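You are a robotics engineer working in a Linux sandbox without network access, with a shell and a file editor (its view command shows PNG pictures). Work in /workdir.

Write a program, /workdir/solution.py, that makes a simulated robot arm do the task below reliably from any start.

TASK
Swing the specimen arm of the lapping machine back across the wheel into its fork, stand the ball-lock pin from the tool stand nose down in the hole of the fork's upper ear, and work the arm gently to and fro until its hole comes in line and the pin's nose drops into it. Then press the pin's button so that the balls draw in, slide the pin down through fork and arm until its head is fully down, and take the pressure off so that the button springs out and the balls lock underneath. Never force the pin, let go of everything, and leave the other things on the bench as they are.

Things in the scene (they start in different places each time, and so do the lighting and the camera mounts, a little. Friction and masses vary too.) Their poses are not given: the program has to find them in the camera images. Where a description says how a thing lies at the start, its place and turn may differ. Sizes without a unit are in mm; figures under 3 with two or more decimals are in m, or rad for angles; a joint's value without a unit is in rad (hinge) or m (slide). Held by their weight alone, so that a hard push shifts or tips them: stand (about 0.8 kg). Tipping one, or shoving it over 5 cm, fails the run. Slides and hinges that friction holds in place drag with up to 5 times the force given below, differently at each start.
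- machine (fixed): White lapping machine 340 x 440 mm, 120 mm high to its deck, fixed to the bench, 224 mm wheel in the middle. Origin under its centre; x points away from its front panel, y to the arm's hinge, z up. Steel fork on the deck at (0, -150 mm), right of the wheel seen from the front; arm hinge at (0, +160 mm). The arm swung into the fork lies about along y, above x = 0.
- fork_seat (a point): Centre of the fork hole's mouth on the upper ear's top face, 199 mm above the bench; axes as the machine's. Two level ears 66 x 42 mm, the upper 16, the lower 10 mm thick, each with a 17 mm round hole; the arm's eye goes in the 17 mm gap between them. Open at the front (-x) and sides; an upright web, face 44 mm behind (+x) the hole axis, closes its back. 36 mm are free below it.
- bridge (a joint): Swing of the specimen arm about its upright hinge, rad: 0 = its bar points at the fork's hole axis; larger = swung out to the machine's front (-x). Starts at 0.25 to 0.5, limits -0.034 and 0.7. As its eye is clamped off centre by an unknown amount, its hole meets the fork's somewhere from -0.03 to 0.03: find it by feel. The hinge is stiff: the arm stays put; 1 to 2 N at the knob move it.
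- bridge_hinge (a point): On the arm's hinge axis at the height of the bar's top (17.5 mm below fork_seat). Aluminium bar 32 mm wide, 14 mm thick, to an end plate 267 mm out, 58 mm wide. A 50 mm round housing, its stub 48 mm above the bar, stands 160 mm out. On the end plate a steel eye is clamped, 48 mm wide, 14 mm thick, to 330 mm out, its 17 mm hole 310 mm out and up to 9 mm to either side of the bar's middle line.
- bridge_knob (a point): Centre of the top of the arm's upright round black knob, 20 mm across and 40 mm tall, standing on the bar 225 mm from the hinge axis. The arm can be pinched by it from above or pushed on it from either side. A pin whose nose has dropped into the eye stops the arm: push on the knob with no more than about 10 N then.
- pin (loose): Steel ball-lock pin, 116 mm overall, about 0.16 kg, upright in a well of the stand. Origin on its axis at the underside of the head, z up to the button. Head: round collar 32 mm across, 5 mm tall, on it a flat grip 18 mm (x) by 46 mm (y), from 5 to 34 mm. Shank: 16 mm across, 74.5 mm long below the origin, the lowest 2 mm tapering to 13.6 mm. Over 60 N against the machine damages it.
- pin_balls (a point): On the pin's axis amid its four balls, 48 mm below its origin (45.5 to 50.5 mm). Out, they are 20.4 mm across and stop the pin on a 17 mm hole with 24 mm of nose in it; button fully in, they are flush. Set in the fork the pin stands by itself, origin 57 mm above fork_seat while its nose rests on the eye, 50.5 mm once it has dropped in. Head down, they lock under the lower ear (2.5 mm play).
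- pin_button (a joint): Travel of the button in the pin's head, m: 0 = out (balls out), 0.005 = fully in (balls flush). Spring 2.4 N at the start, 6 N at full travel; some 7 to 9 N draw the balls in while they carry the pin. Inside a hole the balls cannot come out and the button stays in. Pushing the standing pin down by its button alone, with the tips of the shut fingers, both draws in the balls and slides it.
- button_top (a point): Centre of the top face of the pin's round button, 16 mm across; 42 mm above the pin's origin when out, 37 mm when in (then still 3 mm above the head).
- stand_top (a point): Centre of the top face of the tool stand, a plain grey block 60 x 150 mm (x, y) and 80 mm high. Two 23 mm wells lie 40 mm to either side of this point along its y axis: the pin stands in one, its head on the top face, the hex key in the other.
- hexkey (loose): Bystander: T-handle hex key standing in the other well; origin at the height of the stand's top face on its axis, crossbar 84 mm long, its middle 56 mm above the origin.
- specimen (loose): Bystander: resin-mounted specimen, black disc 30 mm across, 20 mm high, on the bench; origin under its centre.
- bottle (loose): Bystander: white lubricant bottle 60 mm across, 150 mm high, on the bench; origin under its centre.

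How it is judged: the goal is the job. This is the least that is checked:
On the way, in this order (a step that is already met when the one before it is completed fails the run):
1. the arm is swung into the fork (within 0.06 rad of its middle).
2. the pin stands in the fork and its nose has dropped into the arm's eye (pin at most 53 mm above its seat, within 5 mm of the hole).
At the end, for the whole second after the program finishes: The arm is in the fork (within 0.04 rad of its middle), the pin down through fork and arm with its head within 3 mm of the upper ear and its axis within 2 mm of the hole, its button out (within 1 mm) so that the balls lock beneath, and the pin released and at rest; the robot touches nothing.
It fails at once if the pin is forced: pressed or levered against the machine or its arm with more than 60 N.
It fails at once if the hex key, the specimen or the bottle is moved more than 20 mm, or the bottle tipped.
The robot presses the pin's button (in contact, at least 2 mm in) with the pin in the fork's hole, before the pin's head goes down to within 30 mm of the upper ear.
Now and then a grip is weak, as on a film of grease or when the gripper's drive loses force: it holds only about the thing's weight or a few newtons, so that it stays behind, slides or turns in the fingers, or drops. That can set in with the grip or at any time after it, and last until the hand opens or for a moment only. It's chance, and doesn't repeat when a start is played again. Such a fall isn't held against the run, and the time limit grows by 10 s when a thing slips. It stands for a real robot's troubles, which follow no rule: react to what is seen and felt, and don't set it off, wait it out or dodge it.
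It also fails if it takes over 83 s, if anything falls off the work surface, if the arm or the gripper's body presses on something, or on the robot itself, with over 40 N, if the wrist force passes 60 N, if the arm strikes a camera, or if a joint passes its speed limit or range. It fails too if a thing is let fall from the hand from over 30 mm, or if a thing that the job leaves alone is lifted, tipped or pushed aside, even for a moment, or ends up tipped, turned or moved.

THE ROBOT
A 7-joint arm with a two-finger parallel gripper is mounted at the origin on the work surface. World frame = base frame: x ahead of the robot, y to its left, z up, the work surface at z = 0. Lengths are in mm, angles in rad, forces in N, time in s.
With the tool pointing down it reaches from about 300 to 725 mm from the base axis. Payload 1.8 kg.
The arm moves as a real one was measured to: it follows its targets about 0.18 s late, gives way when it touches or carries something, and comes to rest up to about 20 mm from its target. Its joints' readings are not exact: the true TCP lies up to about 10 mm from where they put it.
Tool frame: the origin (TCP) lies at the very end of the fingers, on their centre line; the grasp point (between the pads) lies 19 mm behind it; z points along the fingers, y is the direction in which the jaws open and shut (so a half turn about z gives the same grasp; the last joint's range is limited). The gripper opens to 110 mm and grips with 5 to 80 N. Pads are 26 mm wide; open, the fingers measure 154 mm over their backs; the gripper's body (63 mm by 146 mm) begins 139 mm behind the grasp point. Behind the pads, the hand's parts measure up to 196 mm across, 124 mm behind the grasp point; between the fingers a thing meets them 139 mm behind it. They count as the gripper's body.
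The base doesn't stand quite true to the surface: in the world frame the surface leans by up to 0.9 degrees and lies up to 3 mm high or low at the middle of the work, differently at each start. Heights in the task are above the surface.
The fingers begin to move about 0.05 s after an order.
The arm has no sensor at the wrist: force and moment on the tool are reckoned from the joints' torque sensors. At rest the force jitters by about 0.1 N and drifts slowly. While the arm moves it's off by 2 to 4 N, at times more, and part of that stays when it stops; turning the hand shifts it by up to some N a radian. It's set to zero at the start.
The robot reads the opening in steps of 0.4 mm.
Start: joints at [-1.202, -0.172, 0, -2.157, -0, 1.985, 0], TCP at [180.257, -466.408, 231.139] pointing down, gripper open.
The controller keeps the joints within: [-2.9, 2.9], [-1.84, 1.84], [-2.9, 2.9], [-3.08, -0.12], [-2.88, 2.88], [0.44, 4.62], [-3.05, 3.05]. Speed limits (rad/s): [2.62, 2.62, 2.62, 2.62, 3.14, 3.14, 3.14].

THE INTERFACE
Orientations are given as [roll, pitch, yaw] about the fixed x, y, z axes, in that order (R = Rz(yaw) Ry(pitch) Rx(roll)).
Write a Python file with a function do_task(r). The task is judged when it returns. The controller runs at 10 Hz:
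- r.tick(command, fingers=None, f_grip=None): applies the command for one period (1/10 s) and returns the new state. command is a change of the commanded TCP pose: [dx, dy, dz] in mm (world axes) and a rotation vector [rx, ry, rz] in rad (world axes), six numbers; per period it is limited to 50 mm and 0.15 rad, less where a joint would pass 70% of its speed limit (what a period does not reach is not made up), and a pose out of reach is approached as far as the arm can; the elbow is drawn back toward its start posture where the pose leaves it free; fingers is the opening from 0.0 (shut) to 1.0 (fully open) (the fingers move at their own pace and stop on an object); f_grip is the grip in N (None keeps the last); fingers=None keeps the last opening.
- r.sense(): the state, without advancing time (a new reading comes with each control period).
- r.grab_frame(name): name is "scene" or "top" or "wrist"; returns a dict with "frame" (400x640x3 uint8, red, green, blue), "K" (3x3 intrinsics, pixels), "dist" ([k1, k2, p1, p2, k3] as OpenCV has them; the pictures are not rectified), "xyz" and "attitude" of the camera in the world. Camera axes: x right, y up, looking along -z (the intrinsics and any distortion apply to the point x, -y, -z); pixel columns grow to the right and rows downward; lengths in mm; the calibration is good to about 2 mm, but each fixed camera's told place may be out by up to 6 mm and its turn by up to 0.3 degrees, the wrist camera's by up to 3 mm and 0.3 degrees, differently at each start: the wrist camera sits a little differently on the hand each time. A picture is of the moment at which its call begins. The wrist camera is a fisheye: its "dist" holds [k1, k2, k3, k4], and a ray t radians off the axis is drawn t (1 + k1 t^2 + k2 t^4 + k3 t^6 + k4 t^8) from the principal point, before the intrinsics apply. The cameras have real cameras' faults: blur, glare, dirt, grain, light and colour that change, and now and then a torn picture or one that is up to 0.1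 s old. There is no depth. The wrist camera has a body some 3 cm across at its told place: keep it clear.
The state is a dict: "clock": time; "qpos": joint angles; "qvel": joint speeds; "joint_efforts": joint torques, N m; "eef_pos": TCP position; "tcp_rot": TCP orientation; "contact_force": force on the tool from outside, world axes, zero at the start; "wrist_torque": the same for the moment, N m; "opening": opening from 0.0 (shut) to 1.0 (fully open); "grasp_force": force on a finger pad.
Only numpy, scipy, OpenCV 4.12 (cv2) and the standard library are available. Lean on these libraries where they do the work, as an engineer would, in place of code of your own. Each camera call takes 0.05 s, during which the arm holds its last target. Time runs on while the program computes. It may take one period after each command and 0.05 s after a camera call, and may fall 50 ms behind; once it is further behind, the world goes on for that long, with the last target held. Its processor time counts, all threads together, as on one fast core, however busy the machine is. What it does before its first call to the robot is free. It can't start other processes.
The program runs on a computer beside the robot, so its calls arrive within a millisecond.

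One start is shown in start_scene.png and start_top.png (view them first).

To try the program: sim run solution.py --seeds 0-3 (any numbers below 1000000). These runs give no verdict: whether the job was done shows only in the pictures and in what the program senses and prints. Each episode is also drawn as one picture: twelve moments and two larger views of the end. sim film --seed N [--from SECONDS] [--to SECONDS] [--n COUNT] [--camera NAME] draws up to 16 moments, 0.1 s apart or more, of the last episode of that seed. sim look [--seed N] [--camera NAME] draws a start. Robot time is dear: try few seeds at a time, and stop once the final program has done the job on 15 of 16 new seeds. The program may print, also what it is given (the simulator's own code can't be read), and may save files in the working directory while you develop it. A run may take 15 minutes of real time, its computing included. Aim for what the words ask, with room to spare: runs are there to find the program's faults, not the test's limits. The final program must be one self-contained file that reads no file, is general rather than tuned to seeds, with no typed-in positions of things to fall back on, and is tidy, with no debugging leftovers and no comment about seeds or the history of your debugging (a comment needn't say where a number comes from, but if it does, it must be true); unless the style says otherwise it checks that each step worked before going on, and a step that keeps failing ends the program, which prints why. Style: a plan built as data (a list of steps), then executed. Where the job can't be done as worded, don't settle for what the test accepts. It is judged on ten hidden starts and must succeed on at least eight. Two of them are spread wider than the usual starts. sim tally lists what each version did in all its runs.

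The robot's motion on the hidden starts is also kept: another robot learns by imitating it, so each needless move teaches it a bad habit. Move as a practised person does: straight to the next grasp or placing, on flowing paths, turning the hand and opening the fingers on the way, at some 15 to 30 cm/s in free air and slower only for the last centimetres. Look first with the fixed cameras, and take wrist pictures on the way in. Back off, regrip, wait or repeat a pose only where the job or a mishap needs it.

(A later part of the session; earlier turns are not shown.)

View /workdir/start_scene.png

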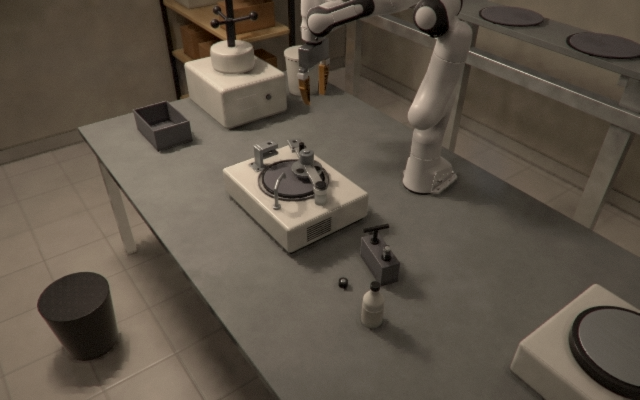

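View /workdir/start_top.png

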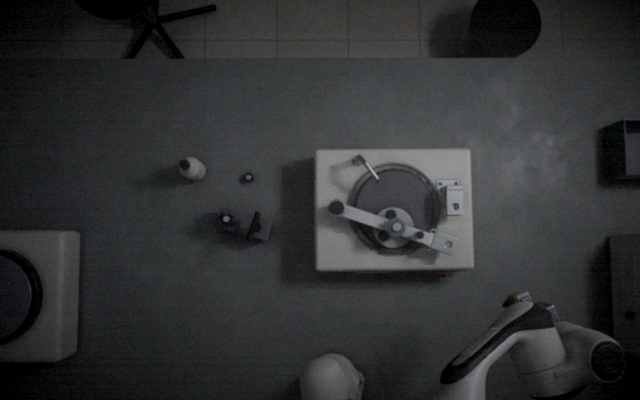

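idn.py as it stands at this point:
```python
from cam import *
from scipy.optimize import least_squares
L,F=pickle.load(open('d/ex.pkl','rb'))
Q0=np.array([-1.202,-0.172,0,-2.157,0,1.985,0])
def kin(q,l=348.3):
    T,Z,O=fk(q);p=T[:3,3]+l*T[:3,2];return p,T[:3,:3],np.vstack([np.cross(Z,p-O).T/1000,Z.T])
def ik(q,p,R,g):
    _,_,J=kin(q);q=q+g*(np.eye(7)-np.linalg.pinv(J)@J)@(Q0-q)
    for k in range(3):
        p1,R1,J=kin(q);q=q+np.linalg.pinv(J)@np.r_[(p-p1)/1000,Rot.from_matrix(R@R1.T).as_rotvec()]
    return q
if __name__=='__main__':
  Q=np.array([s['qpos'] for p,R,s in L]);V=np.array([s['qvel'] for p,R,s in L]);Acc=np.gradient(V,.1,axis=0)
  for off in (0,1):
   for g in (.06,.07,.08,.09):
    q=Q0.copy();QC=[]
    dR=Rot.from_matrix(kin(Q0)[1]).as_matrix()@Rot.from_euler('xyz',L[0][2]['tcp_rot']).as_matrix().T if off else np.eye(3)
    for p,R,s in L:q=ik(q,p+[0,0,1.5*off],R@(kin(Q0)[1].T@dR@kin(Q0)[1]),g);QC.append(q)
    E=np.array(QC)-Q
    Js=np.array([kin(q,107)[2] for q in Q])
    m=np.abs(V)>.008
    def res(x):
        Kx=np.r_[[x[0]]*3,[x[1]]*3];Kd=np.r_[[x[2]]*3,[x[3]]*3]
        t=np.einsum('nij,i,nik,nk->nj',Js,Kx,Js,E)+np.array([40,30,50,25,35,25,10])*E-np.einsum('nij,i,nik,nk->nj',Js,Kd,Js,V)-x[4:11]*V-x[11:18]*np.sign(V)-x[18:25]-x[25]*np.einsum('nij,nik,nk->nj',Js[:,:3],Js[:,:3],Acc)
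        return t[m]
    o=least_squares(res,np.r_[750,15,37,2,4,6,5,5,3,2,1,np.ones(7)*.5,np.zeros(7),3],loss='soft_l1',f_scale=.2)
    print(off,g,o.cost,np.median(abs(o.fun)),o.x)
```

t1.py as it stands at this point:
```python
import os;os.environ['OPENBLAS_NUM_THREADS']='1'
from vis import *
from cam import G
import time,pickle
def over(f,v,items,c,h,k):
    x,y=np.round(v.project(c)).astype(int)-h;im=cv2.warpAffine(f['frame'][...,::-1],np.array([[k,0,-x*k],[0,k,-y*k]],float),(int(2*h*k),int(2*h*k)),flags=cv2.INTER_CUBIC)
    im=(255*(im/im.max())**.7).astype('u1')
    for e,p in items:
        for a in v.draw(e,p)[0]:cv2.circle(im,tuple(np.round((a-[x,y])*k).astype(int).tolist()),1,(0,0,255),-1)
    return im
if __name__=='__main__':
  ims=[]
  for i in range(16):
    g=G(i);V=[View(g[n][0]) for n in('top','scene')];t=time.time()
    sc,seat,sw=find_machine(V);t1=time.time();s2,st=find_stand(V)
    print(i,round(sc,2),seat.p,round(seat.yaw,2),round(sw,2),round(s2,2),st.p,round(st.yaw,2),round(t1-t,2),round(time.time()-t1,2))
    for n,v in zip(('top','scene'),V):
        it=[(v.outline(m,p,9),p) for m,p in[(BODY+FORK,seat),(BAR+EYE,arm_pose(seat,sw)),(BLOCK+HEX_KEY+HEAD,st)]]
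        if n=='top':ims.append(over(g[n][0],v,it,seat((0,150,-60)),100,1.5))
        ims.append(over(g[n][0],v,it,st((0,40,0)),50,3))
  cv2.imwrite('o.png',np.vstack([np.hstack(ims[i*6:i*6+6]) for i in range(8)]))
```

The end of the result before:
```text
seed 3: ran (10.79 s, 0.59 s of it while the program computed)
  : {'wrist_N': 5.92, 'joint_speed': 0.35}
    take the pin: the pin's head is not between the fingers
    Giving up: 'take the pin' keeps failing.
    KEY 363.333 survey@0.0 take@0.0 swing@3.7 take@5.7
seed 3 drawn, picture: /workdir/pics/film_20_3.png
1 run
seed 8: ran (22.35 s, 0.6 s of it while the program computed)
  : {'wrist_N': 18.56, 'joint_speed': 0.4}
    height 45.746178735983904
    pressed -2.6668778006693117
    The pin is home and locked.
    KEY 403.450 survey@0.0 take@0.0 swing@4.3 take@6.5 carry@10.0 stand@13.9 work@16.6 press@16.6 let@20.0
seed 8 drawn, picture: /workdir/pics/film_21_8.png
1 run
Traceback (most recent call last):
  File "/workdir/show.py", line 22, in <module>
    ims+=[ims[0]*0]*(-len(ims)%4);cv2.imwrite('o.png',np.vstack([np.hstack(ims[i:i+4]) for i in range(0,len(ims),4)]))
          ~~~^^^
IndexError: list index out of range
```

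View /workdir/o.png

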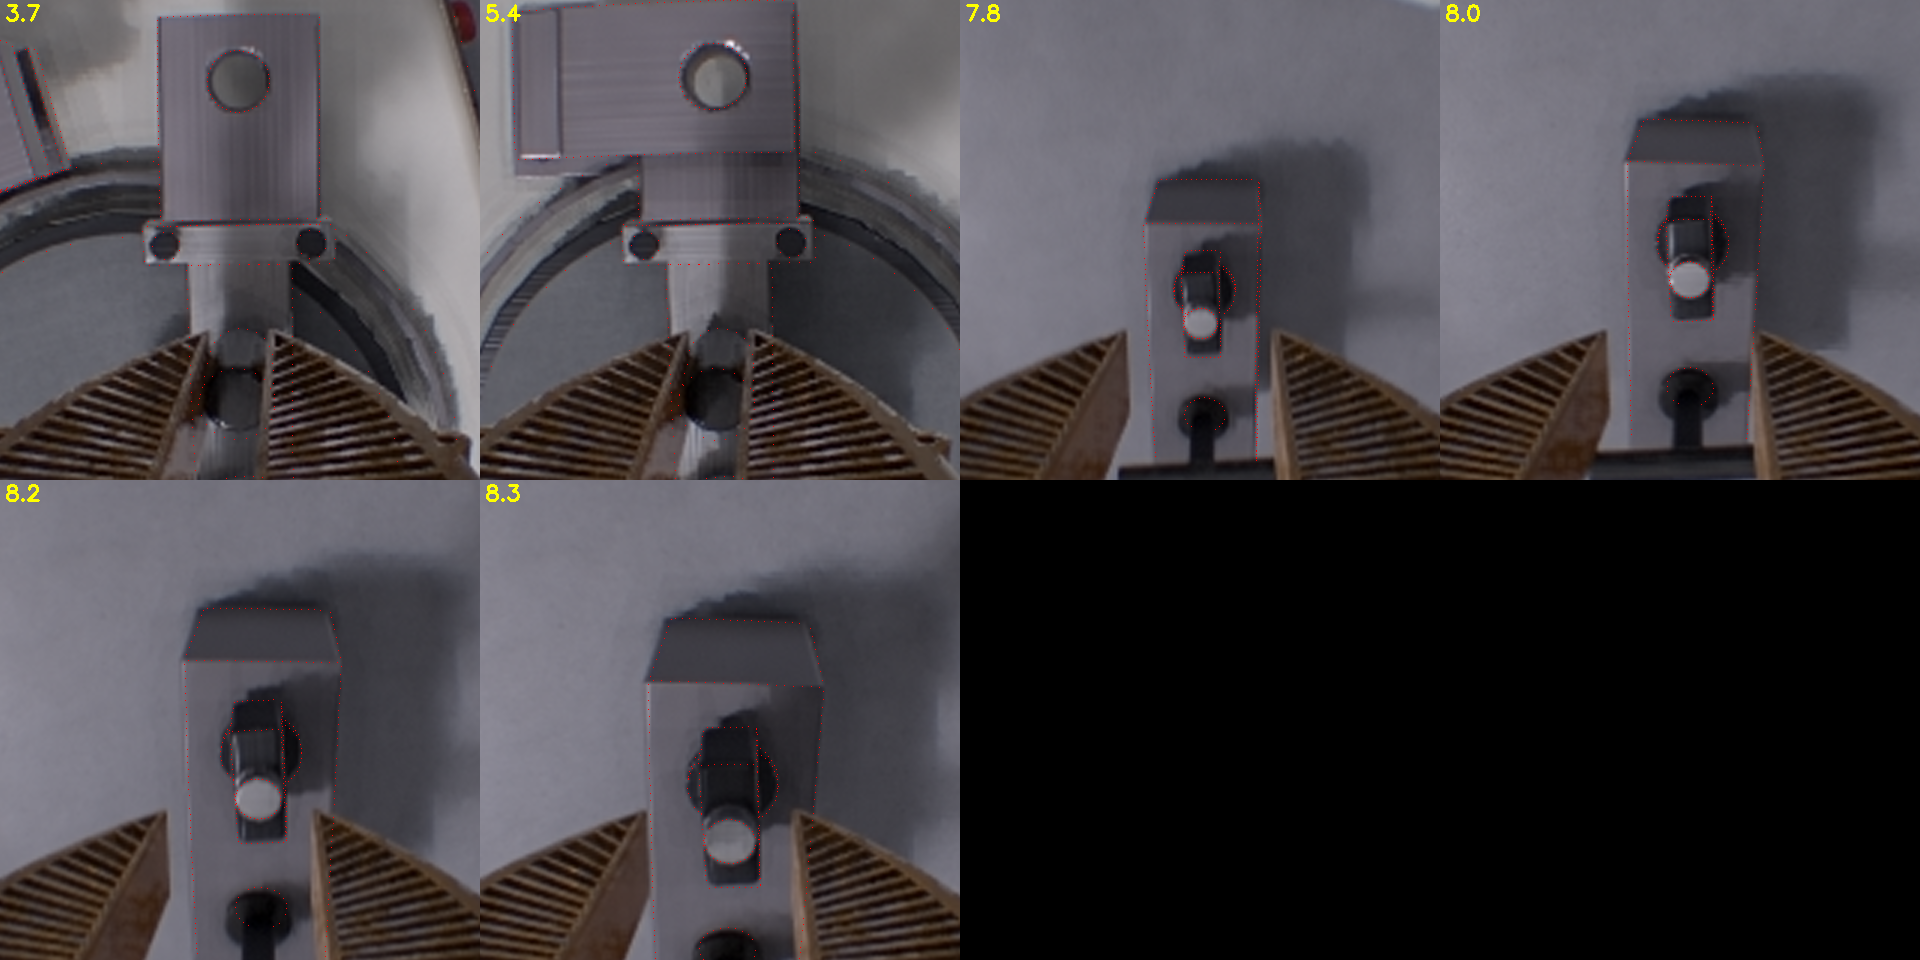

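```bash
cd /workdir; python3 show.py t 3 8.9 99; python3 show.py f 8 1 99;python3 show.py t 8 9.6 10.3; python3 show.py t 8 12.6 99
```

View /workdir/o.png

View /workdir/pics/film_21_8.png

```text
8.99 take  [384.8 319.4  82.2] c [ 4.2 11.3 10.6] e [-2.   4.8  0.8] F [ 0.3 -2.2  1.4] 42.0 2
9.09 take  [385.3 321.6  83.5] c [-1.2  2.4  5.3] e [-1.7  3.9  2.5] F [-0.2 -0.8 -0.7] 32.9 1
9.19 take  [384.1 323.5  83.9] c [ 7.9  5.4 -1.5] e [-2.3  1.6  0.6] F [-0.7 -1.1 -2.3] 23.8 50
9.29 take  [383.8 323.7  83.8] c [ 3.7 -0.6 -3.7] e [-1.1 -0.2  0. ] F [-0.9 -1.2 -0.3] 23.8 50
9.39 take  [384.4 322.7  83.6] c [ 2.7 -0.1  1. ] e [0. 0. 0.] F [-1.1 -0.9 -1.7] 32.6 0
9.49 take  [384.8 322.1  83.4] c [5.7 4.8 2. ] e [-0.6  0.9  0.3] F [-0.9 -0.8 -0.8] 41.0 0
2.95 see_machine [ 708.  -168.6  206.3] [-1.2 -2.1] [76 64 50 70] miss -141.37 off -0.89
3.20 see_machine [ 707.4 -166.6  206.4] [-8.3  3.9] [70 42 51 70] miss -142.10 off -2.26
3.35 see_machine [ 706.5 -165.4  206.9] [-18.5   4.7] [67 49 62 80] miss -141.35 off -2.34
4.30 see_machine [ 705.7 -164.1  207.4] [-20.3   6.8] [80 42 51 79] miss -141.22 off -2.18
6.25 see_machine [ 706.5 -162.2  205.3] [-24.4   0.8] [73 43 47 72] miss -0.72 off -2.19
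8.50 see_stand [414.3 277.   81.3] [ 0.3 -2.1] [73 64] [-0.5  0.1 -0. ] -0.29
8.85 see_stand [413.1 278.2  81.5] [-0.7 -2.1] [53 74] [-0.5  0.2 -0. ] -0.23
9.00 see_stand [413.6 279.7  80.5] [-1.6 -1.4] [35 70] [-0.4  0.4 -0. ] -0.25
9.15 see_stand [412.5 277.8  80.9] [-2.  -0.6] [37 71] [-0.6 -1.3 -0. ] -0.25
12.70 see_pin [660.6 -93.5 341.7] [6.  0.2] [45] nose in tool [20.6  0.8 83.9]
12.70 see_machine [ 706.5 -165.1  205.4] [-24.6   6.1] [87 54 54 67] miss -0.64 off -3.01
12.95 see_pin [ 690.8 -139.2  333.2] [6.5 2.1] [50] nose in tool [20.4  0.1 84. ]
12.95 see_machine [ 707.4 -164.5  205.3] [-23.6   7.7] [85 58 58 73] miss -0.53 off -3.01
13.20 see_pin [ 702.1 -158.3  313.8] [13.3 -0.5] [54] nose in tool [20.7  0.2 84. ]
13.20 see_machine [ 707.8 -164.   204.8] [-21.5   8. ] [79 63 59 69] miss -0.49 off -3.02
13.45 see_pin [ 707.4 -163.9  301. ] [6.9 0.4] [53] nose in tool [20.8  0.3 84. ]
13.45 see_machine [ 708.  -163.6  204.2] [-19.3   8.1] [81 62 58 72] miss -0.37 off -3.03
13.70 see_pin [ 707.7 -165.5  291. ] [7.4 0.2] [55] nose in tool [20.8  0.2 84.1]
13.70 see_machine [ 708.2 -163.3  203.8] [-16.8   8.7] [81 63 56 68] miss -0.41 off -3.03
17.15 see_pin [ 710.5 -162.7  249. ] [-2.4  9.4] [66] nose in tool [ 23.6  -2.1 118.2]
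9.60 take  [413.5 279.3  98.3] c [ 7.   0.7 -5.4] e [-0.6  0.6 -1.6] F [-0.4  3.7 -1.1] 42.0 0
9.70 take  [413.3 279.   93.6] c [10.5  5.2  4.4] e [0.9 1.6 0.4] F [-1.5  2.5 -0.4] 42.0 0
9.80 take  [414.1 279.4  92.4] c [ 3.5 -1.3  9.4] e [1.1 1.9 1.9] F [-0.7  2.5  0.2] 32.9 0
9.90 take  [414.5 279.6  93. ] c [ 2.6 -2.1  7.2] e [0.4 1.5 2.1] F [-0.9  2.9 -1.2] 15.8 50
10.00 take  [413.9 279.4  92.8] c [6.6 2.2 1.3] e [-0.   1.3  1.2] F [-1.3  3.2 -1.8] 15.8 50
10.10 carry [413.6 279.4  92.7] c [ 2.3  1.3 16.5] e [0. 0. 0.] F [-1.8  3.4 -1.6] 15.8 50
10.20 carry [414.  279.   93.3] c [ 3.1  1.9 29.3] e [ 0.3 -0.   0.4] F [-1.7  2.9 -2.1] 15.8 50
10.30 carry [414.6 279.   97.2] c [ 2.6  2.3 45.2] e [-0.1  0.5  1.9] F [-1.2  2.3 -4.2] 15.8 50
12.60 carry [645.2 -71.1 352.6] c [ 42.  -41.    8.8] e [ 2.8 -1.4 -2. ] F [-1.1  5.6 -2.3] 15.8 50
12.70 carry [660.7 -94.2 353.5] c [ 36.5 -34.6   3.7] e [ 2.8 -1.6 -2.9] F [ 0.3  4.9 -2.6] 15.8 50
12.85 carry [ 680.8 -124.6  350.7] c [ 23.6 -25.5  -2.4] e [ 2.3 -1.  -4.2] F [-0.8  5.  -2.3] 15.8 50
12.95 carry [ 690.5 -139.3  345.1] c [ 23.9 -11.   -3.2] e [-1.2  3.9 -3.7] F [ 0.6  6.2 -2.2] 15.8 50
13.10 carry [ 698.5 -153.4  332.8] c [21.2 -8.4 -2.1] e [ 0.5 -0.  -2.7] F [-1.   5.7 -2.9] 15.8 50
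13.20 carry [ 702.  -158.3  325.8] c [ 9.2  0.7 -2.1] e [ 1.7 -0.5  1.8] F [ 0.   6.3 -3.1] 15.8 50
13.35 carry [ 706.2 -162.9  317.5] c [ 5.1 -4.  -4. ] e [ 2.6 -2.3  0.6] F [-0.   4.5 -1.7] 15.8 50
13.45 carry [ 707.2 -163.9  313. ] c [-1.2 -1.1  1.8] e [ 0.3 -0.9  0.1] F [-0.   5.9 -1.1] 15.8 50
13.60 carry [ 707.3 -165.   306.4] c [ 0.3 -0.3  1.6] e [-0.1 -0.5 -1.7] F [-0.7  5.8 -1.4] 15.8 50
13.70 carry [ 707.4 -165.4  303.1] c [0.6 0.8 5.5] e [ 0.2  0.6 -0.7] F [-0.5  6.5 -1.7] 15.8 50
13.85 carry [ 708.2 -165.1  299.1] c [0.2 1.6 6.9] e [ 0.3  1.2 -1. ] F [-0.7  6.9 -2. ] 15.8 50
13.95 carry [ 708.5 -164.5  297.7] c [-0.3  0.6 10.8] e [-0.3  1.2 -0. ] F [-0.8  7.  -2.1] 15.8 50
14.05 stand [ 708.7 -164.   297.1] c [-0.8  0.3  9.4] e [-0.5  0.9 -0.1] F [-0.3  6.8 -2.5] 15.8 50
14.15 stand [ 708.6 -163.9  297.2] c [-0.8 -0.2  9.4] e [-0.6  0.6 -0. ] F [-0.4  6.6 -2.3] 15.8 50
14.25 stand [ 708.3 -163.9  297.3] c [-1.5  0.4  4.2] e [-0.5  0.6 -0.4] F [-0.3  6.7 -2.3] 15.8 50
14.35 stand [ 707.9 -164.1  296.2] c [-1.1  0.7  2.7] e [-0.1  0.7 -0.8] F [ 0.2  6.1 -1.7] 15.8 50
14.45 stand [ 707.5 -164.1  293.4] c [-0.3  0.8  4.5] e [ 0.3  0.8 -1.3] F [ 0.5  5.9 -1.8] 15.8 50
14.55 stand [ 707.3 -164.   290.2] c [0.3 0.5 5.2] e [ 0.7  0.8 -0.7] F [-0.2  6.  -2.2] 15.8 50
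14.65 stand [ 707.6 -163.7  287.8] c [0.4 0.2 5.3] e [ 1.   0.6 -0. ] F [ 0.2  6.1 -2.1] 15.8 50
14.75 stand [ 708.5 -163.7  286.2] c [-0.8  0.   4.3] e [ 0.7  0.4 -0.1] F [ 0.3  5.1 -1. ] 15.8 50
14.85 stand [ 709.1 -163.6  285.3] c [-2.4  0.1  2.7] e [-0.5  0.4 -1. ] F [-0.1  5.9 -2.3] 15.8 50
14.95 stand [ 709.5 -163.1  283.1] c [-3.7 -0.4  2.4] e [-1.3  0.3 -2.6] F [-0.   5.9 -2.1] 15.8 50
15.05 stand [ 709.5 -162.9  280.3] c [-4.1 -1.   2.8] e [-1.9 -0.3 -2.9] F [ 0.2  5.6 -2.1] 15.8 50
15.15 stand [ 709.5 -163.   277.8] c [-3.8 -0.8  2.8] e [-1.8 -0.4 -2.6] F [ 0.8  5.3 -0.3] 15.8 50
15.25 stand [ 709.5 -163.   275.4] c [-4.  -0.8  2.7] e [-1.8 -0.4 -2.6] F [ 0.9  5.6 -0.5] 15.8 50
15.35 stand [ 709.5 -163.   273. ] c [-4.3 -0.9  2.6] e [-1.9 -0.4 -2.7] F [ 0.1  6.  -0.9] 15.8 50
15.45 stand [ 709.5 -162.9  270.6] c [-4.4 -1.   2.5] e [-1.9 -0.5 -2.8] F [ 0.9  6.1 -1.5] 15.8 50
15.55 stand [ 709.5 -162.9  268.2] c [-4.6 -1.1  2.4] e [-1.9 -0.5 -2.9] F [ 0.9  6.3 -1.6] 15.8 50
15.65 stand [ 709.5 -162.9  265.8] c [-4.8 -1.2  2.3] e [-1.9 -0.5 -3. ] F [ 0.7  6.2 -2.1] 15.8 50
15.75 stand [ 709.5 -162.9  263.5] c [-5.1 -1.3  2.1] e [-1.9 -0.5 -3.1] F [ 1.2  5.9 -1.5] 15.8 50
15.85 stand [ 709.6 -162.9  262.3] c [-5.5 -1.4  0.8] e [-1.9 -0.6 -3.3] F [0.5 5.8 1.2] 15.8 50
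15.95 stand [ 709.5 -162.9  262.2] c [-6.2 -1.5 -1.6] e [-2.2 -0.5 -4.6] F [0.8 6.5 2.5] 15.8 50
16.05 stand [ 709.3 -162.9  262.2] c [-7.  -1.6 -4.1] e [-2.2 -0.5 -7. ] F [0.9 6.4 2.8] 15.8 50
16.15 stand [ 709.2 -162.9  262.1] c [-7.8 -1.5 -6.5] e [-2.1 -0.5 -9.5] F [0.9 5.9 3.5] 15.8 50
16.25 stand [ 709.1 -162.9  262. ] c [-8.7 -1.4 -8.9] e [ -2.1  -0.5 -11.9] F [0.9 5.7 4.8] 15.8 50
16.35 stand [ 709.1 -162.8  262.1] c [ 0.3 -1.4  9.8] e [0. 0. 0.] F [1.  5.7 3.9] 15.8 50
16.45 stand [ 709.2 -162.7  262.5] c [ 0.9 -1.7  9.4] e [-0. -0. -0.] F [ 1.   5.4 -1.1] 15.8 50
16.55 stand [ 709.1 -162.8  262.5] c [ 0.7 -1.9  3.1] e [-0.1 -0.1 -0.4] F [0.2 5.8 0.1] 24.9 0
16.65 stand [ 708.9 -163.3  262.4] c [ 4.6 -2.6  3.1] e [ 0.  -0.1 -0.4] F [ 0.2  6.2 -0.2] 38.2 0
16.75 press [ 708.8 -163.7  262.3] c [-4.5  0.6 12.8] e [0. 0. 0.] F [ 0.1  6.  -0.1] 39.9 0
16.85 press [ 708.5 -163.9  262.7] c [ 3.5 -0.9 22. ] e [0.1 0.4 0.4] F [-0.1  5.5 -1.4] 39.9 0
16.95 press [ 707.4 -163.4  267.5] c [10.6 -2.2 33.7] e [0.4 0.6 2. ] F [-0.7  5.3 -3.2] 39.9 0
17.05 press [ 706.8 -162.6  279.7] c [11.6 -3.1 27.4] e [1.6 0.1 2.9] F [-0.5  6.2 -2. ] 39.9 0
17.15 press [ 707.2 -161.6  295. ] c [ 7.5 -3.  12. ] e [ 2.4 -0.6  0.1] F [-0.7  6.3 -0.1] 39.9 0
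17.30 press [ 708.8 -161.2  307.5] c [11.6  0.1 -9.4] e [ 2.6 -1.4 -5.2] F [-0.6  5.8 -0.2] 39.9 0
17.40 press [ 711.5 -161.   305.8] c [10.1 -4.4 -7.9] e [ 3.1 -1.1 -8.8] F [-0.3  5.7 -0.4] 39.9 0
17.50 press [ 713.  -160.5  298.6] c [12.4 -2.8  7.4] e [ 3.5 -0.1 -4.8] F [-0.9  5.6 -0.6] 30.8 0
17.60 press [ 715.1 -161.4  295.2] c [ 1.2  2.4 15.4] e [ 3.1 -0.2  2.8] F [-1.2  6.1  1.8] 5.3 2
17.70 press [ 717.8 -161.6  299.2] c [-1.2  6.1 12.7] e [1.3 0.8 6.4] F [-1.1  6.1 -1.4] 0.7 0
17.80 press [ 718.2 -160.9  303.9] c [-3.8  6.5 -2.3] e [0. 0. 0.] F [-1.1  5.  -0.9] 0.4 0
17.90 press [ 716.8 -160.3  304.7] c [-4.4 -0.4 -7.9] e [-0.5 -0.6 -5.1] F [-0.1  5.4  0.3] 0.4 0
18.00 press [ 714.  -159.8  300.1] c [-1.8  0.  -9. ] e [ 0.4 -0.7 -7.5] F [-0.6  5.8 -0. ] 0.4 0
18.10 press [ 712.5 -159.7  295.2] c [ 8.8  2.3 -9.4] e [ 3.  -0.9 -5.9] F [-0.7  5.6  3.4] 0.4 2
18.20 press [ 715.  -160.2  294.4] c [  6.6   2.8 -13.1] e [ 4.3 -0.9 -5.3] F [-0.7  6.1  4.3] 0.4 2
18.30 press [ 717.1 -160.4  293.1] c [ -5.7  -0.5 -13.4] e [ 1.8 -0.3 -8.9] F [1.  6.2 1.1] 0.4 0
18.40 press [ 714.6 -159.9  286.3] c [ -4.9  -0.9 -11.1] e [ -0.4  -0.  -12. ] F [ 0.6  6.  -0.3] 0.4 0
18.50 press [ 710.7 -159.8  277.8] c [  6.4  -0.7 -10. ] e [ 2.1 -0.5 -9.7] F [-0.2  5.7  0.3] 0.4 0
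18.60 press [ 710.2 -159.9  271.5] c [10.7  1.9 -8.3] e [ 5.9 -0.6 -5.8] F [-0.3  5.8 -0.2] 0.4 0
18.70 press [ 713.2 -160.4  266.4] c [ 1.7  3.5 -4.1] e [ 5.9 -0.7 -4. ] F [-0.3  5.5 -0. ] 0.4 0
18.80 press [ 715.  -160.8  261.1] c [-4.2 -1.3 -3.9] e [ 2.3 -0.3 -3.3] F [-1.7  6.2  0.4] 0.4 0
18.90 press [ 714.7 -161.2  255.8] c [-3.7 -1.  -2.9] e [-0.1 -0.2 -2.6] F [-0.9  6.2  0.3] 0.4 0
19.00 press [ 714.2 -161.4  250.8] c [-1.   4.  -1.8] e [-0.4  0.  -1.7] F [-0.7  5.6  0.5] 0.4 0
19.10 press [ 714.3 -161.6  246.6] c [ 3.4  3.7 -5.1] e [-0.2  0.1 -1.2] F [-2.   5.5  2.6] 0.4 1
19.20 press [ 715.  -161.6  244.4] c [ 1.8 -0.1 -8.3] e [-0.6  0.3 -1.5] F [-2.4  6.1  4. ] 0.4 2
19.30 press [ 715.1 -161.6  242.7] c [-4.9 -0.5 -7.6] e [-1.3  0.2 -3.8] F [-2.8  6.5  5.5] 0.4 3
19.40 press [ 714.9 -161.6  241.3] c [ -4.1   4.3 -10.2] e [-1.4  0.3 -6.6] F [-2.1  6.7  8.4] 0.4 4
19.50 press [ 714.6 -161.3  241.4] c [  0.1   3.8 -18.3] e [-1.2  0.3 -9.7] F [-1.5  6.3  7.1] 0.4 3
19.60 press [ 714.8 -161.4  240.8] c [ -1.2   3.5 -22.5] e [ -0.9  -0.1 -14.4] F [-2.6  6.5 11.6] 0.4 6
19.70 press [ 714.7 -161.4  240.6] c [ -3.1   3.1 -26.9] e [ -1.2   0.  -18.2] F [-2.7  6.9 12.5] 0.4 6
19.80 press [ 714.5 -161.4  240.4] c [ -4.3   3.3 -31.2] e [ -1.1   0.1 -22.6] F [-2.1  6.7 14. ] 0.4 7
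19.90 press [ 714.5 -161.3  240.2] c [ -5.4   4.2 -35.4] e [ -0.9   0.  -26.8] F [-2.6  6.7 15.9] 0.4 8
20.00 press [ 714.4 -161.3  239.9] c [ -6.9   4.3 -39.6] e [ -0.9  -0.  -31.1] F [-2.8  6.5 17.5] 0.4 9
20.10 let g [ 714.5 -161.4  239.9] c [ 0.5 -0.9  6.7] e [0. 0. 0.] F [-2.9  6.5 17.8] 0.4 9
20.20 let g [ 715.  -161.5  242.9] c [-1.5 -0.4  3.7] e [-0.  0.  0.] F [-2.4  6.3  4.7] 0.4 3
20.30 let g [ 715.4 -161.6  246.2] c [ 0.6 -0.6  1.6] e [-0.6  0.2 -2.9] F [-1.6  5.8  2.6] 0.4 2
20.40 let g [ 714.9 -161.4  247.3] c [ 2.4 -1.9 11.7] e [-1.   0.3 -5.9] F [-0.8  4.3  0.5] 0.4 1
20.50 let g [ 714.2 -161.1  250. ] c [-0.8 -2.6 29.5] e [-0.5  0.1 -5. ] F [-1.2  4.5 -1.7] 0.4 0
20.60 let g [ 713.5 -161.2  257.2] c [-0.9 -2.9 30.1] e [ 0.2 -0.2 -2. ] F [-0.8  6.  -2.9] 9.5 0
20.70 let g [ 714.  -161.5  268.8] c [-1.9 -0.8 22. ] e [ 0.9 -0.1  0.2] F [-0.4  6.4 -1.2] 36.4 0
20.80 let g [ 714.5 -161.3  279.2] c [ 1.3 -2.3  8.8] e [ 0.4  0.2 -1.3] F [-1.2  5.6  0.5] 41.3 0
20.90 let g [ 714.1 -161.   284.9] c [-0.1 -2.7 -1.1] e [-0.1 -0.  -3. ] F [-0.2  6.2  0.6] 42.0 0
21.00 let g [ 713.4 -161.   285.7] c [ 1.  -3.2 -0.4] e [ 0.3 -0.3 -3. ] F [-0.9  5.8  0.1] 42.0 0
```

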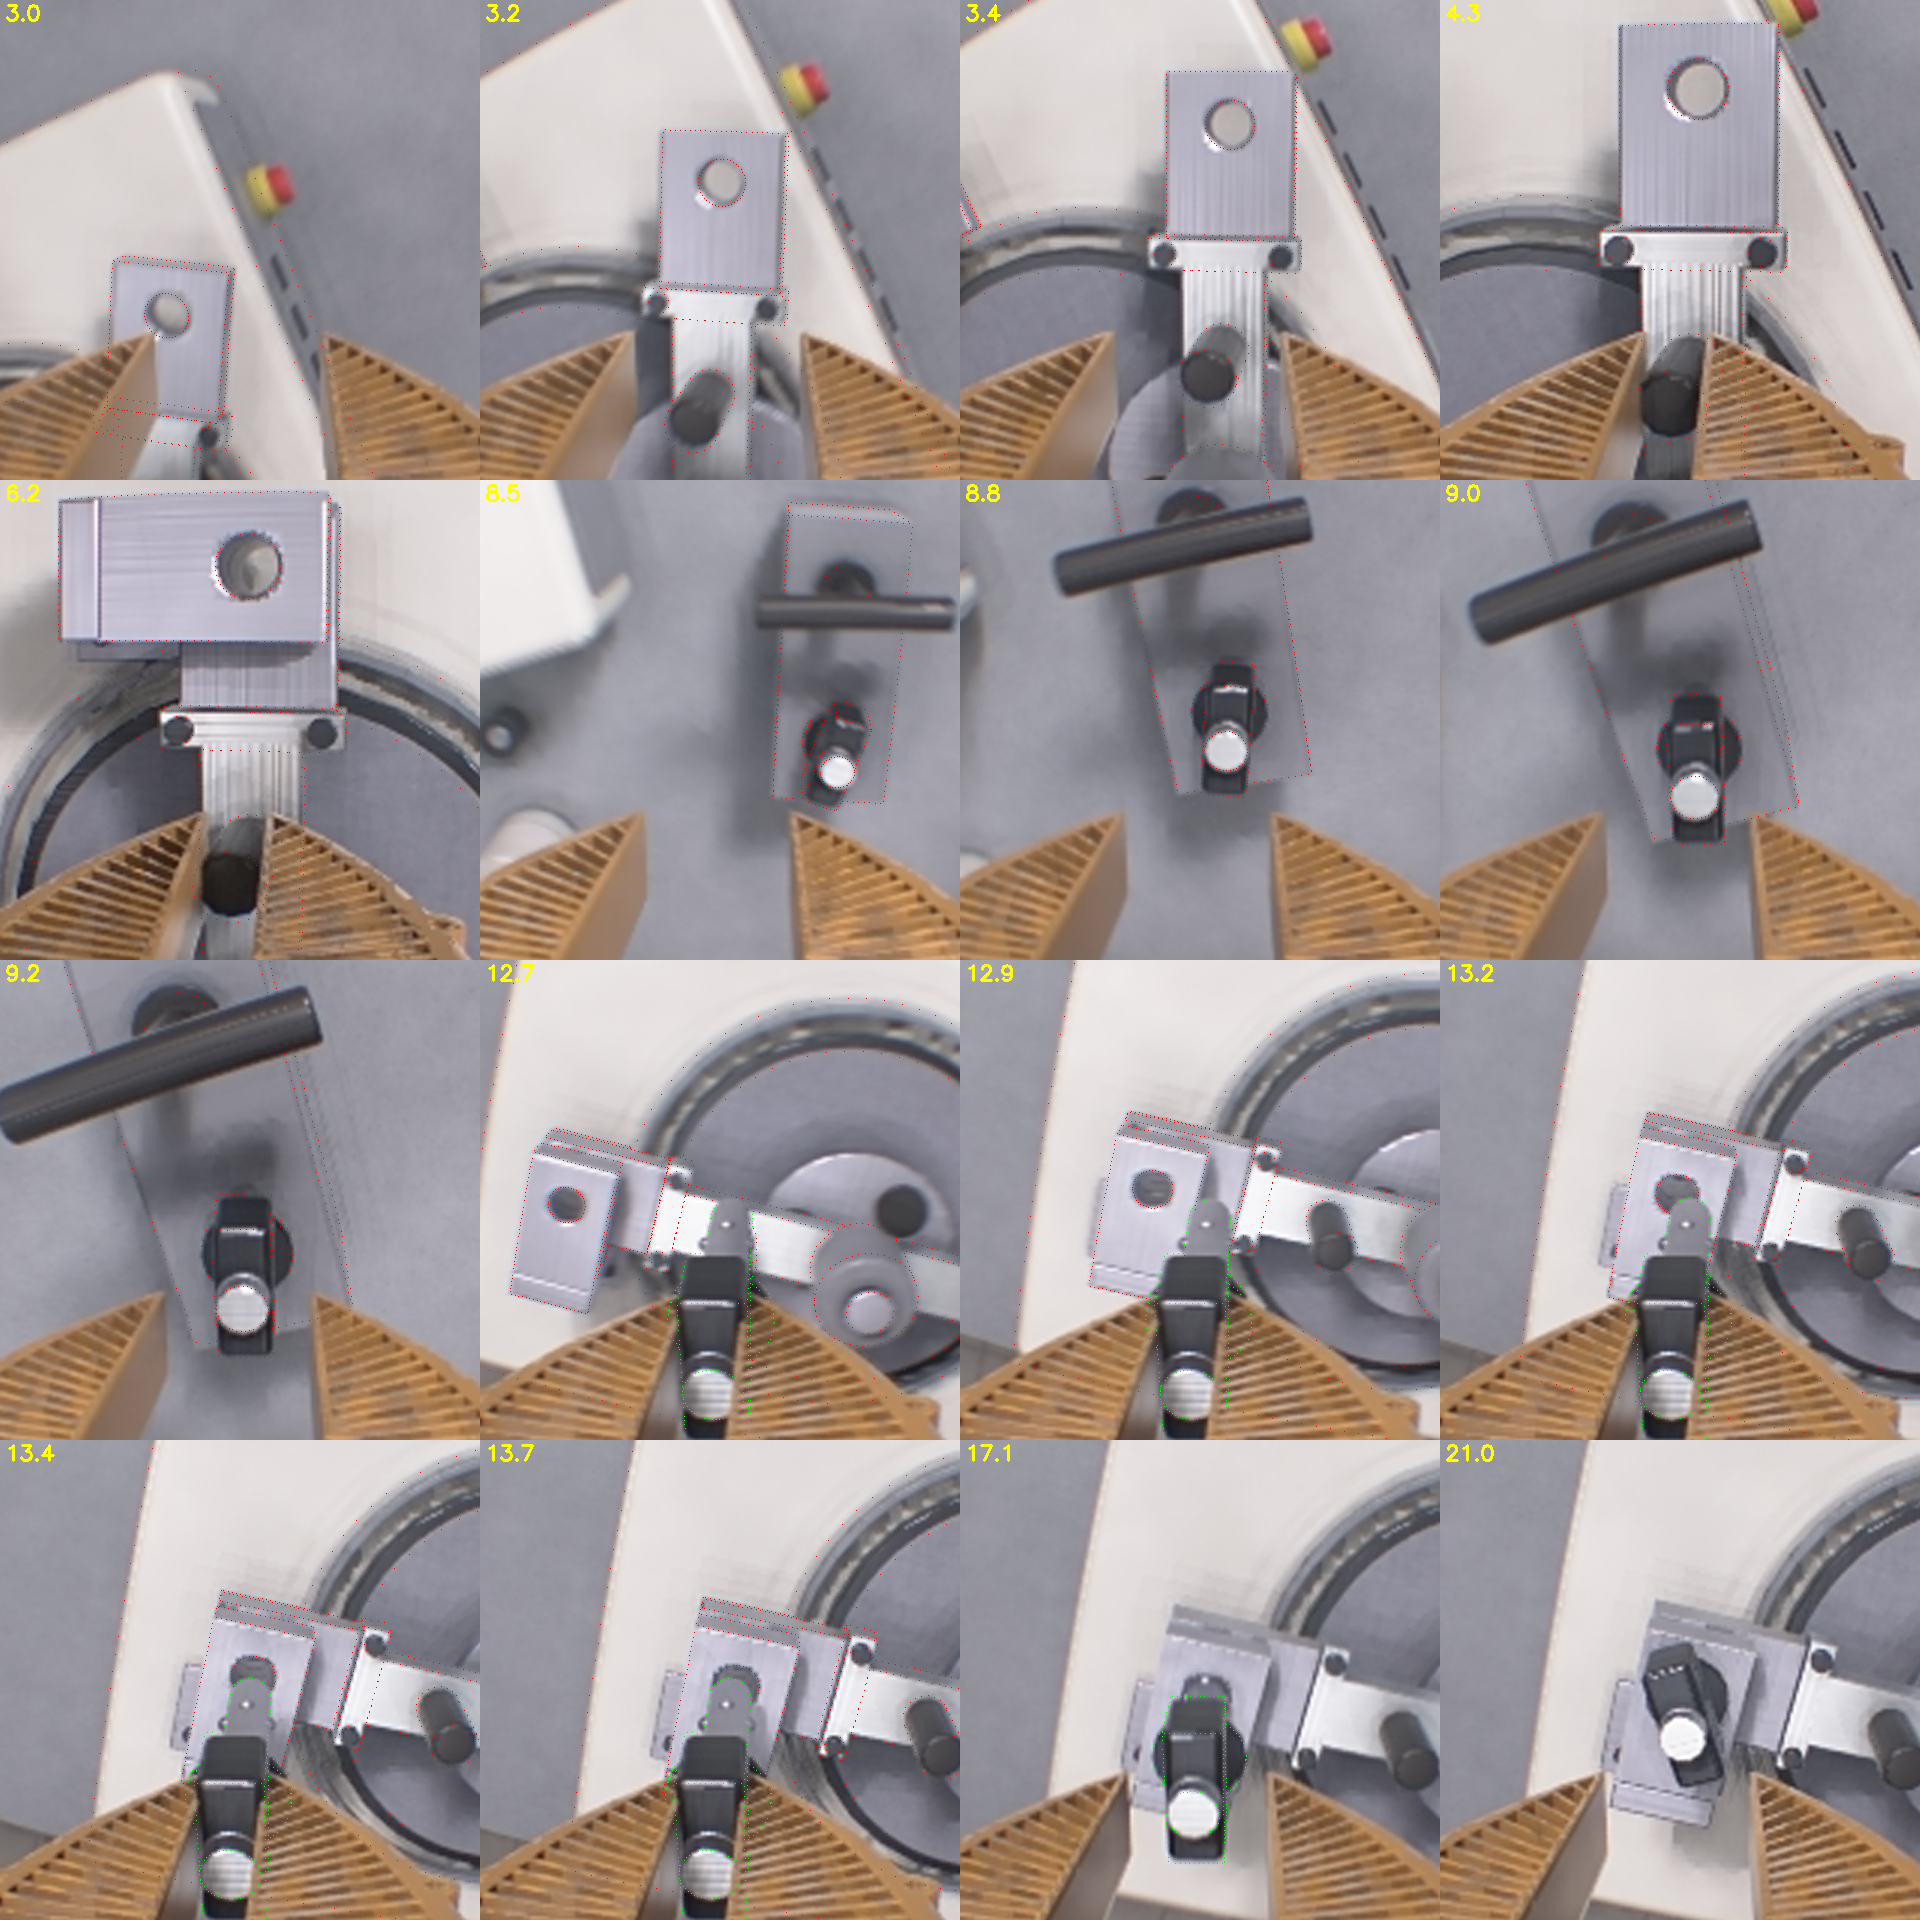

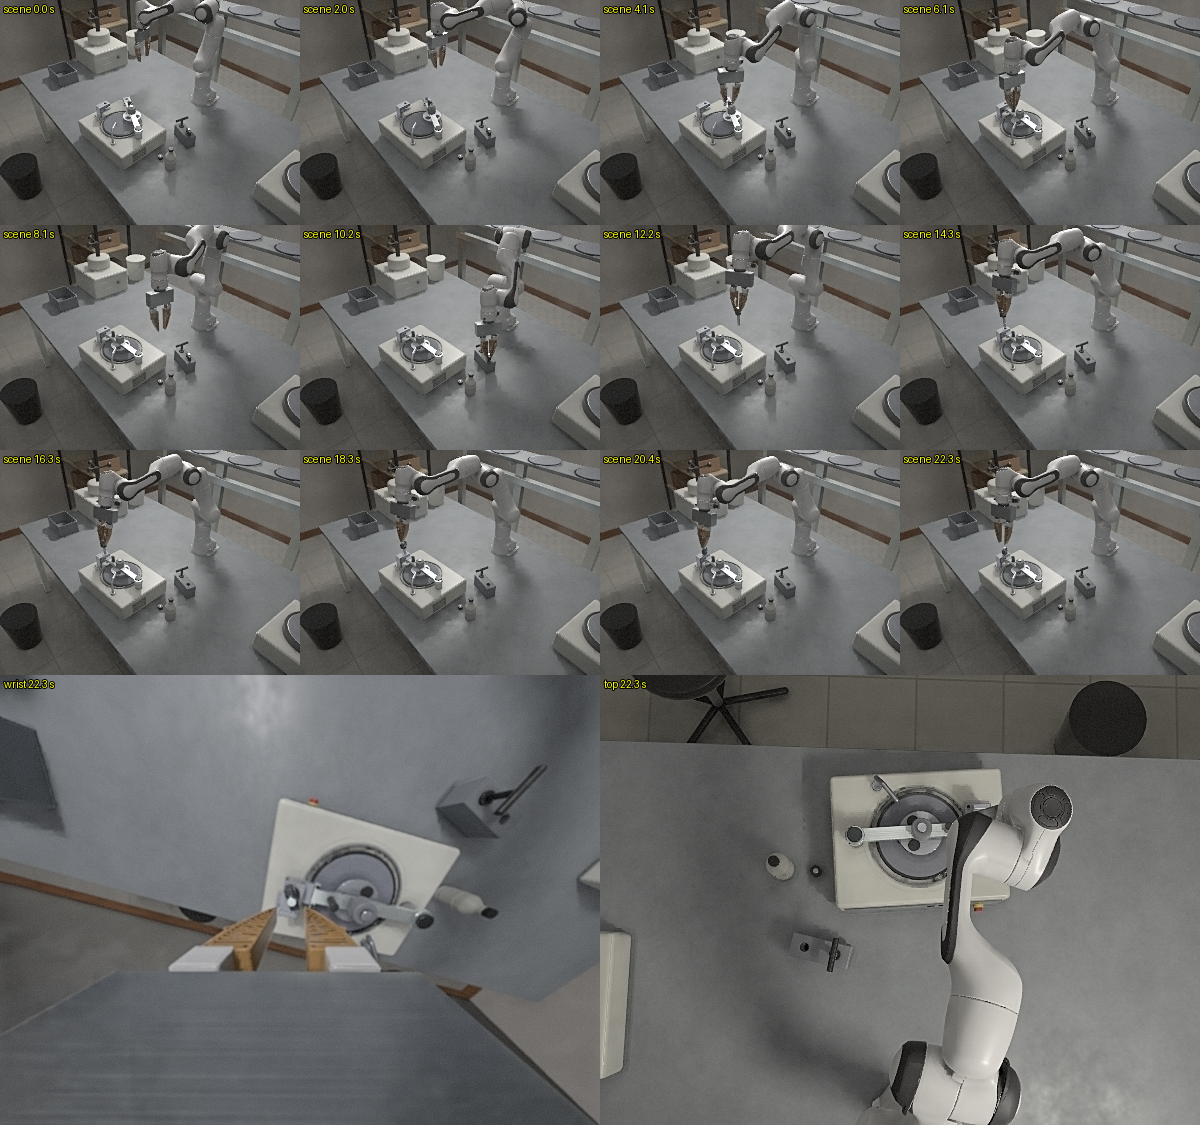

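```bash
cd /workdir; cp d/r8.pkl d/a8.pkl; cp d/r3.pkl d/a3.pkl; cat > fake2.py <<'E'
import os;os.environ['OPENBLAS_NUM_THREADS']='1'
from idn import *
KQ=np.array([40,30,50,25,35,25,10.])
X0=np.r_[.05,.02,4,4,400,15,37,2,[5,6,5,5,3,2,1],[.3,.3,.3,.3,.1,.1,.06],[.5,1.07,.7,1.04,.7,.82,.43],2.2,.08,.09]
class Fake:
    def __init__(s,x,fs=1,q=Q0):
        s.x=x;s.q=q.copy();s.v=np.zeros(7);s.qc=q.copy();s.qf=q.copy();s.p,s.R,_=kin(q);s.t=0;s.f=fs*x[22:29];s.H=[q.copy()]*20;s.pay=0
    def sense(s):
        p,R,_=kin(s.q);return dict(clock=s.t,qpos=s.q.copy(),qvel=s.v+np.random.randn(7)*.001,eef_pos=p,tcp_rot=Rot.from_matrix(R).as_euler('xyz'),contact_force=np.zeros(3),wrist_torque=np.zeros(3),opening=1,grasp_force=0)
    def tick(s,c,fingers=None,f_grip=None):
        s.p=s.p+c[:3];s.R=Rot.from_rotvec(c[3:]).as_matrix()@s.R
        q0=s.qc.copy();q=q0.copy();q[2]*=1-s.x[30];s.qc=ik(q,s.p,s.R,0);s.run(10,q0);return s.sense()
    def run(s,n,q0=None):
        x=s.x;q0=s.qc if q0 is None else q0
        J=kin(s.q,107)[2];K=J.T*np.repeat(x[4:6],3)@J+np.diag(KQ);D=J.T*np.repeat(x[6:8],3)@J+np.diag(x[8:15])
        T,Z,O=fk(s.q);Jw=np.cross(Z,O[5]-O).T/1000;Jw[:,4:]=0
        M=x[2]*J[:3].T@J[:3]+x[3]*Jw.T@Jw+np.diag(x[15:22])
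        h=.01;A=M+h*D+h*h*K;g=-x[29]*J[2]-s.pay*kin(s.q)[2][2];Al=A.tolist();hf=(h*s.f).tolist()
        for i in range(n):
            s.H=s.H[-19:]+[q0+(s.qc-q0)*min(1,(i+1)*h/x[31])];k=int(x[0]/h);a=x[0]/h-k
            s.qf+=(s.H[-1-k]*(1-a)+s.H[-2-k]*a-s.qf)*h/(x[1]+h)
            b=(M@s.v+h*(K@(s.qf-s.q)+g)).tolist();v=s.v.tolist()
            for it in range(6):
                for j in range(7):
                    a=Al[j];v[j]=0;r=b[j]-a[0]*v[0]-a[1]*v[1]-a[2]*v[2]-a[3]*v[3]-a[4]*v[4]-a[5]*v[5]-a[6]*v[6];v[j]=(r-hf[j] if r>hf[j] else r+hf[j] if r<-hf[j] else 0)/a[j]
            s.v=np.array(v);s.q=s.q+h*s.v
        s.t+=n*h
def res(lx):
    x=np.exp(lx);out=[]
    for L,w in LL:
        r=Fake(x);t=None
        for (s,ref,cmd,e,n),c in zip(L['ticks'],L['c']):
            if s['clock']>w[-1][1]:break
            if t and s['clock']-t>.11:r.run(round((s['clock']-t-.1)*100))
            r.pay=1.6*(n[:5] in('carry','stand'));t=s['clock'];o=r.tick(c)
            if any(a<=t<=b for a,b in w):out.append(np.r_[o['eef_pos']-s['eef_pos'],150*(Rot.from_euler('xyz',o['tcp_rot'])*Rot.from_euler('xyz',s['tcp_rot']).inv()).as_rotvec()])
            else:r.q=s['qpos'].copy();r.v=s['qvel'].copy()
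    return np.r_[np.ravel(out),(lx-np.log(X0))*2]
if __name__=='__main__':
    LL=[(pickle.load(open('d/a3.pkl','rb')),[(0,3.45),(5.9,8.9)]),(pickle.load(open('d/a8.pkl','rb')),[(0,4),(6.7,9.7),(10.3,14.4),(16.8,17.5)])]
    from multiprocessing import Pool
    with Pool(4) as P:
        def jac(lx):
            R=np.array(P.map(res,[lx]+[lx+d for d in np.eye(len(lx))*.02]));return (R[1:]-R[0]).T/.02
        print(res(np.log(X0)).std())
        o=least_squares(res,np.log(X0),jac,max_nfev=14,loss='soft_l1')
    np.set_printoptions(precision=3);print(o.fun[:-32].reshape(-1,6).std(0),np.exp(o.x));np.save('d/x.npy',np.exp(o.x))
E
time python3 fake2.py; sim film --seed 8 --from 17.9 --to 18.6 --n 8 --camera wrist
```

```text
1.6484129685176603
[0.89  1.138 0.787 0.306 0.34  0.316] [  0.072   0.014   2.952   1.714 308.217  14.708  23.599   1.815   8.224   6.353   4.643   5.338   3.377   2.012   1.09    0.271   0.803   0.302   0.111   0.085   0.066   0.041   0.47    1.074
   0.626   0.963   0.669   0.828   0.48    1.855   0.089   0.076]
picture: /workdir/pics/part_0_8.png

real	0m28.810s
user	1m31.713s
sys	0m0.154s
```

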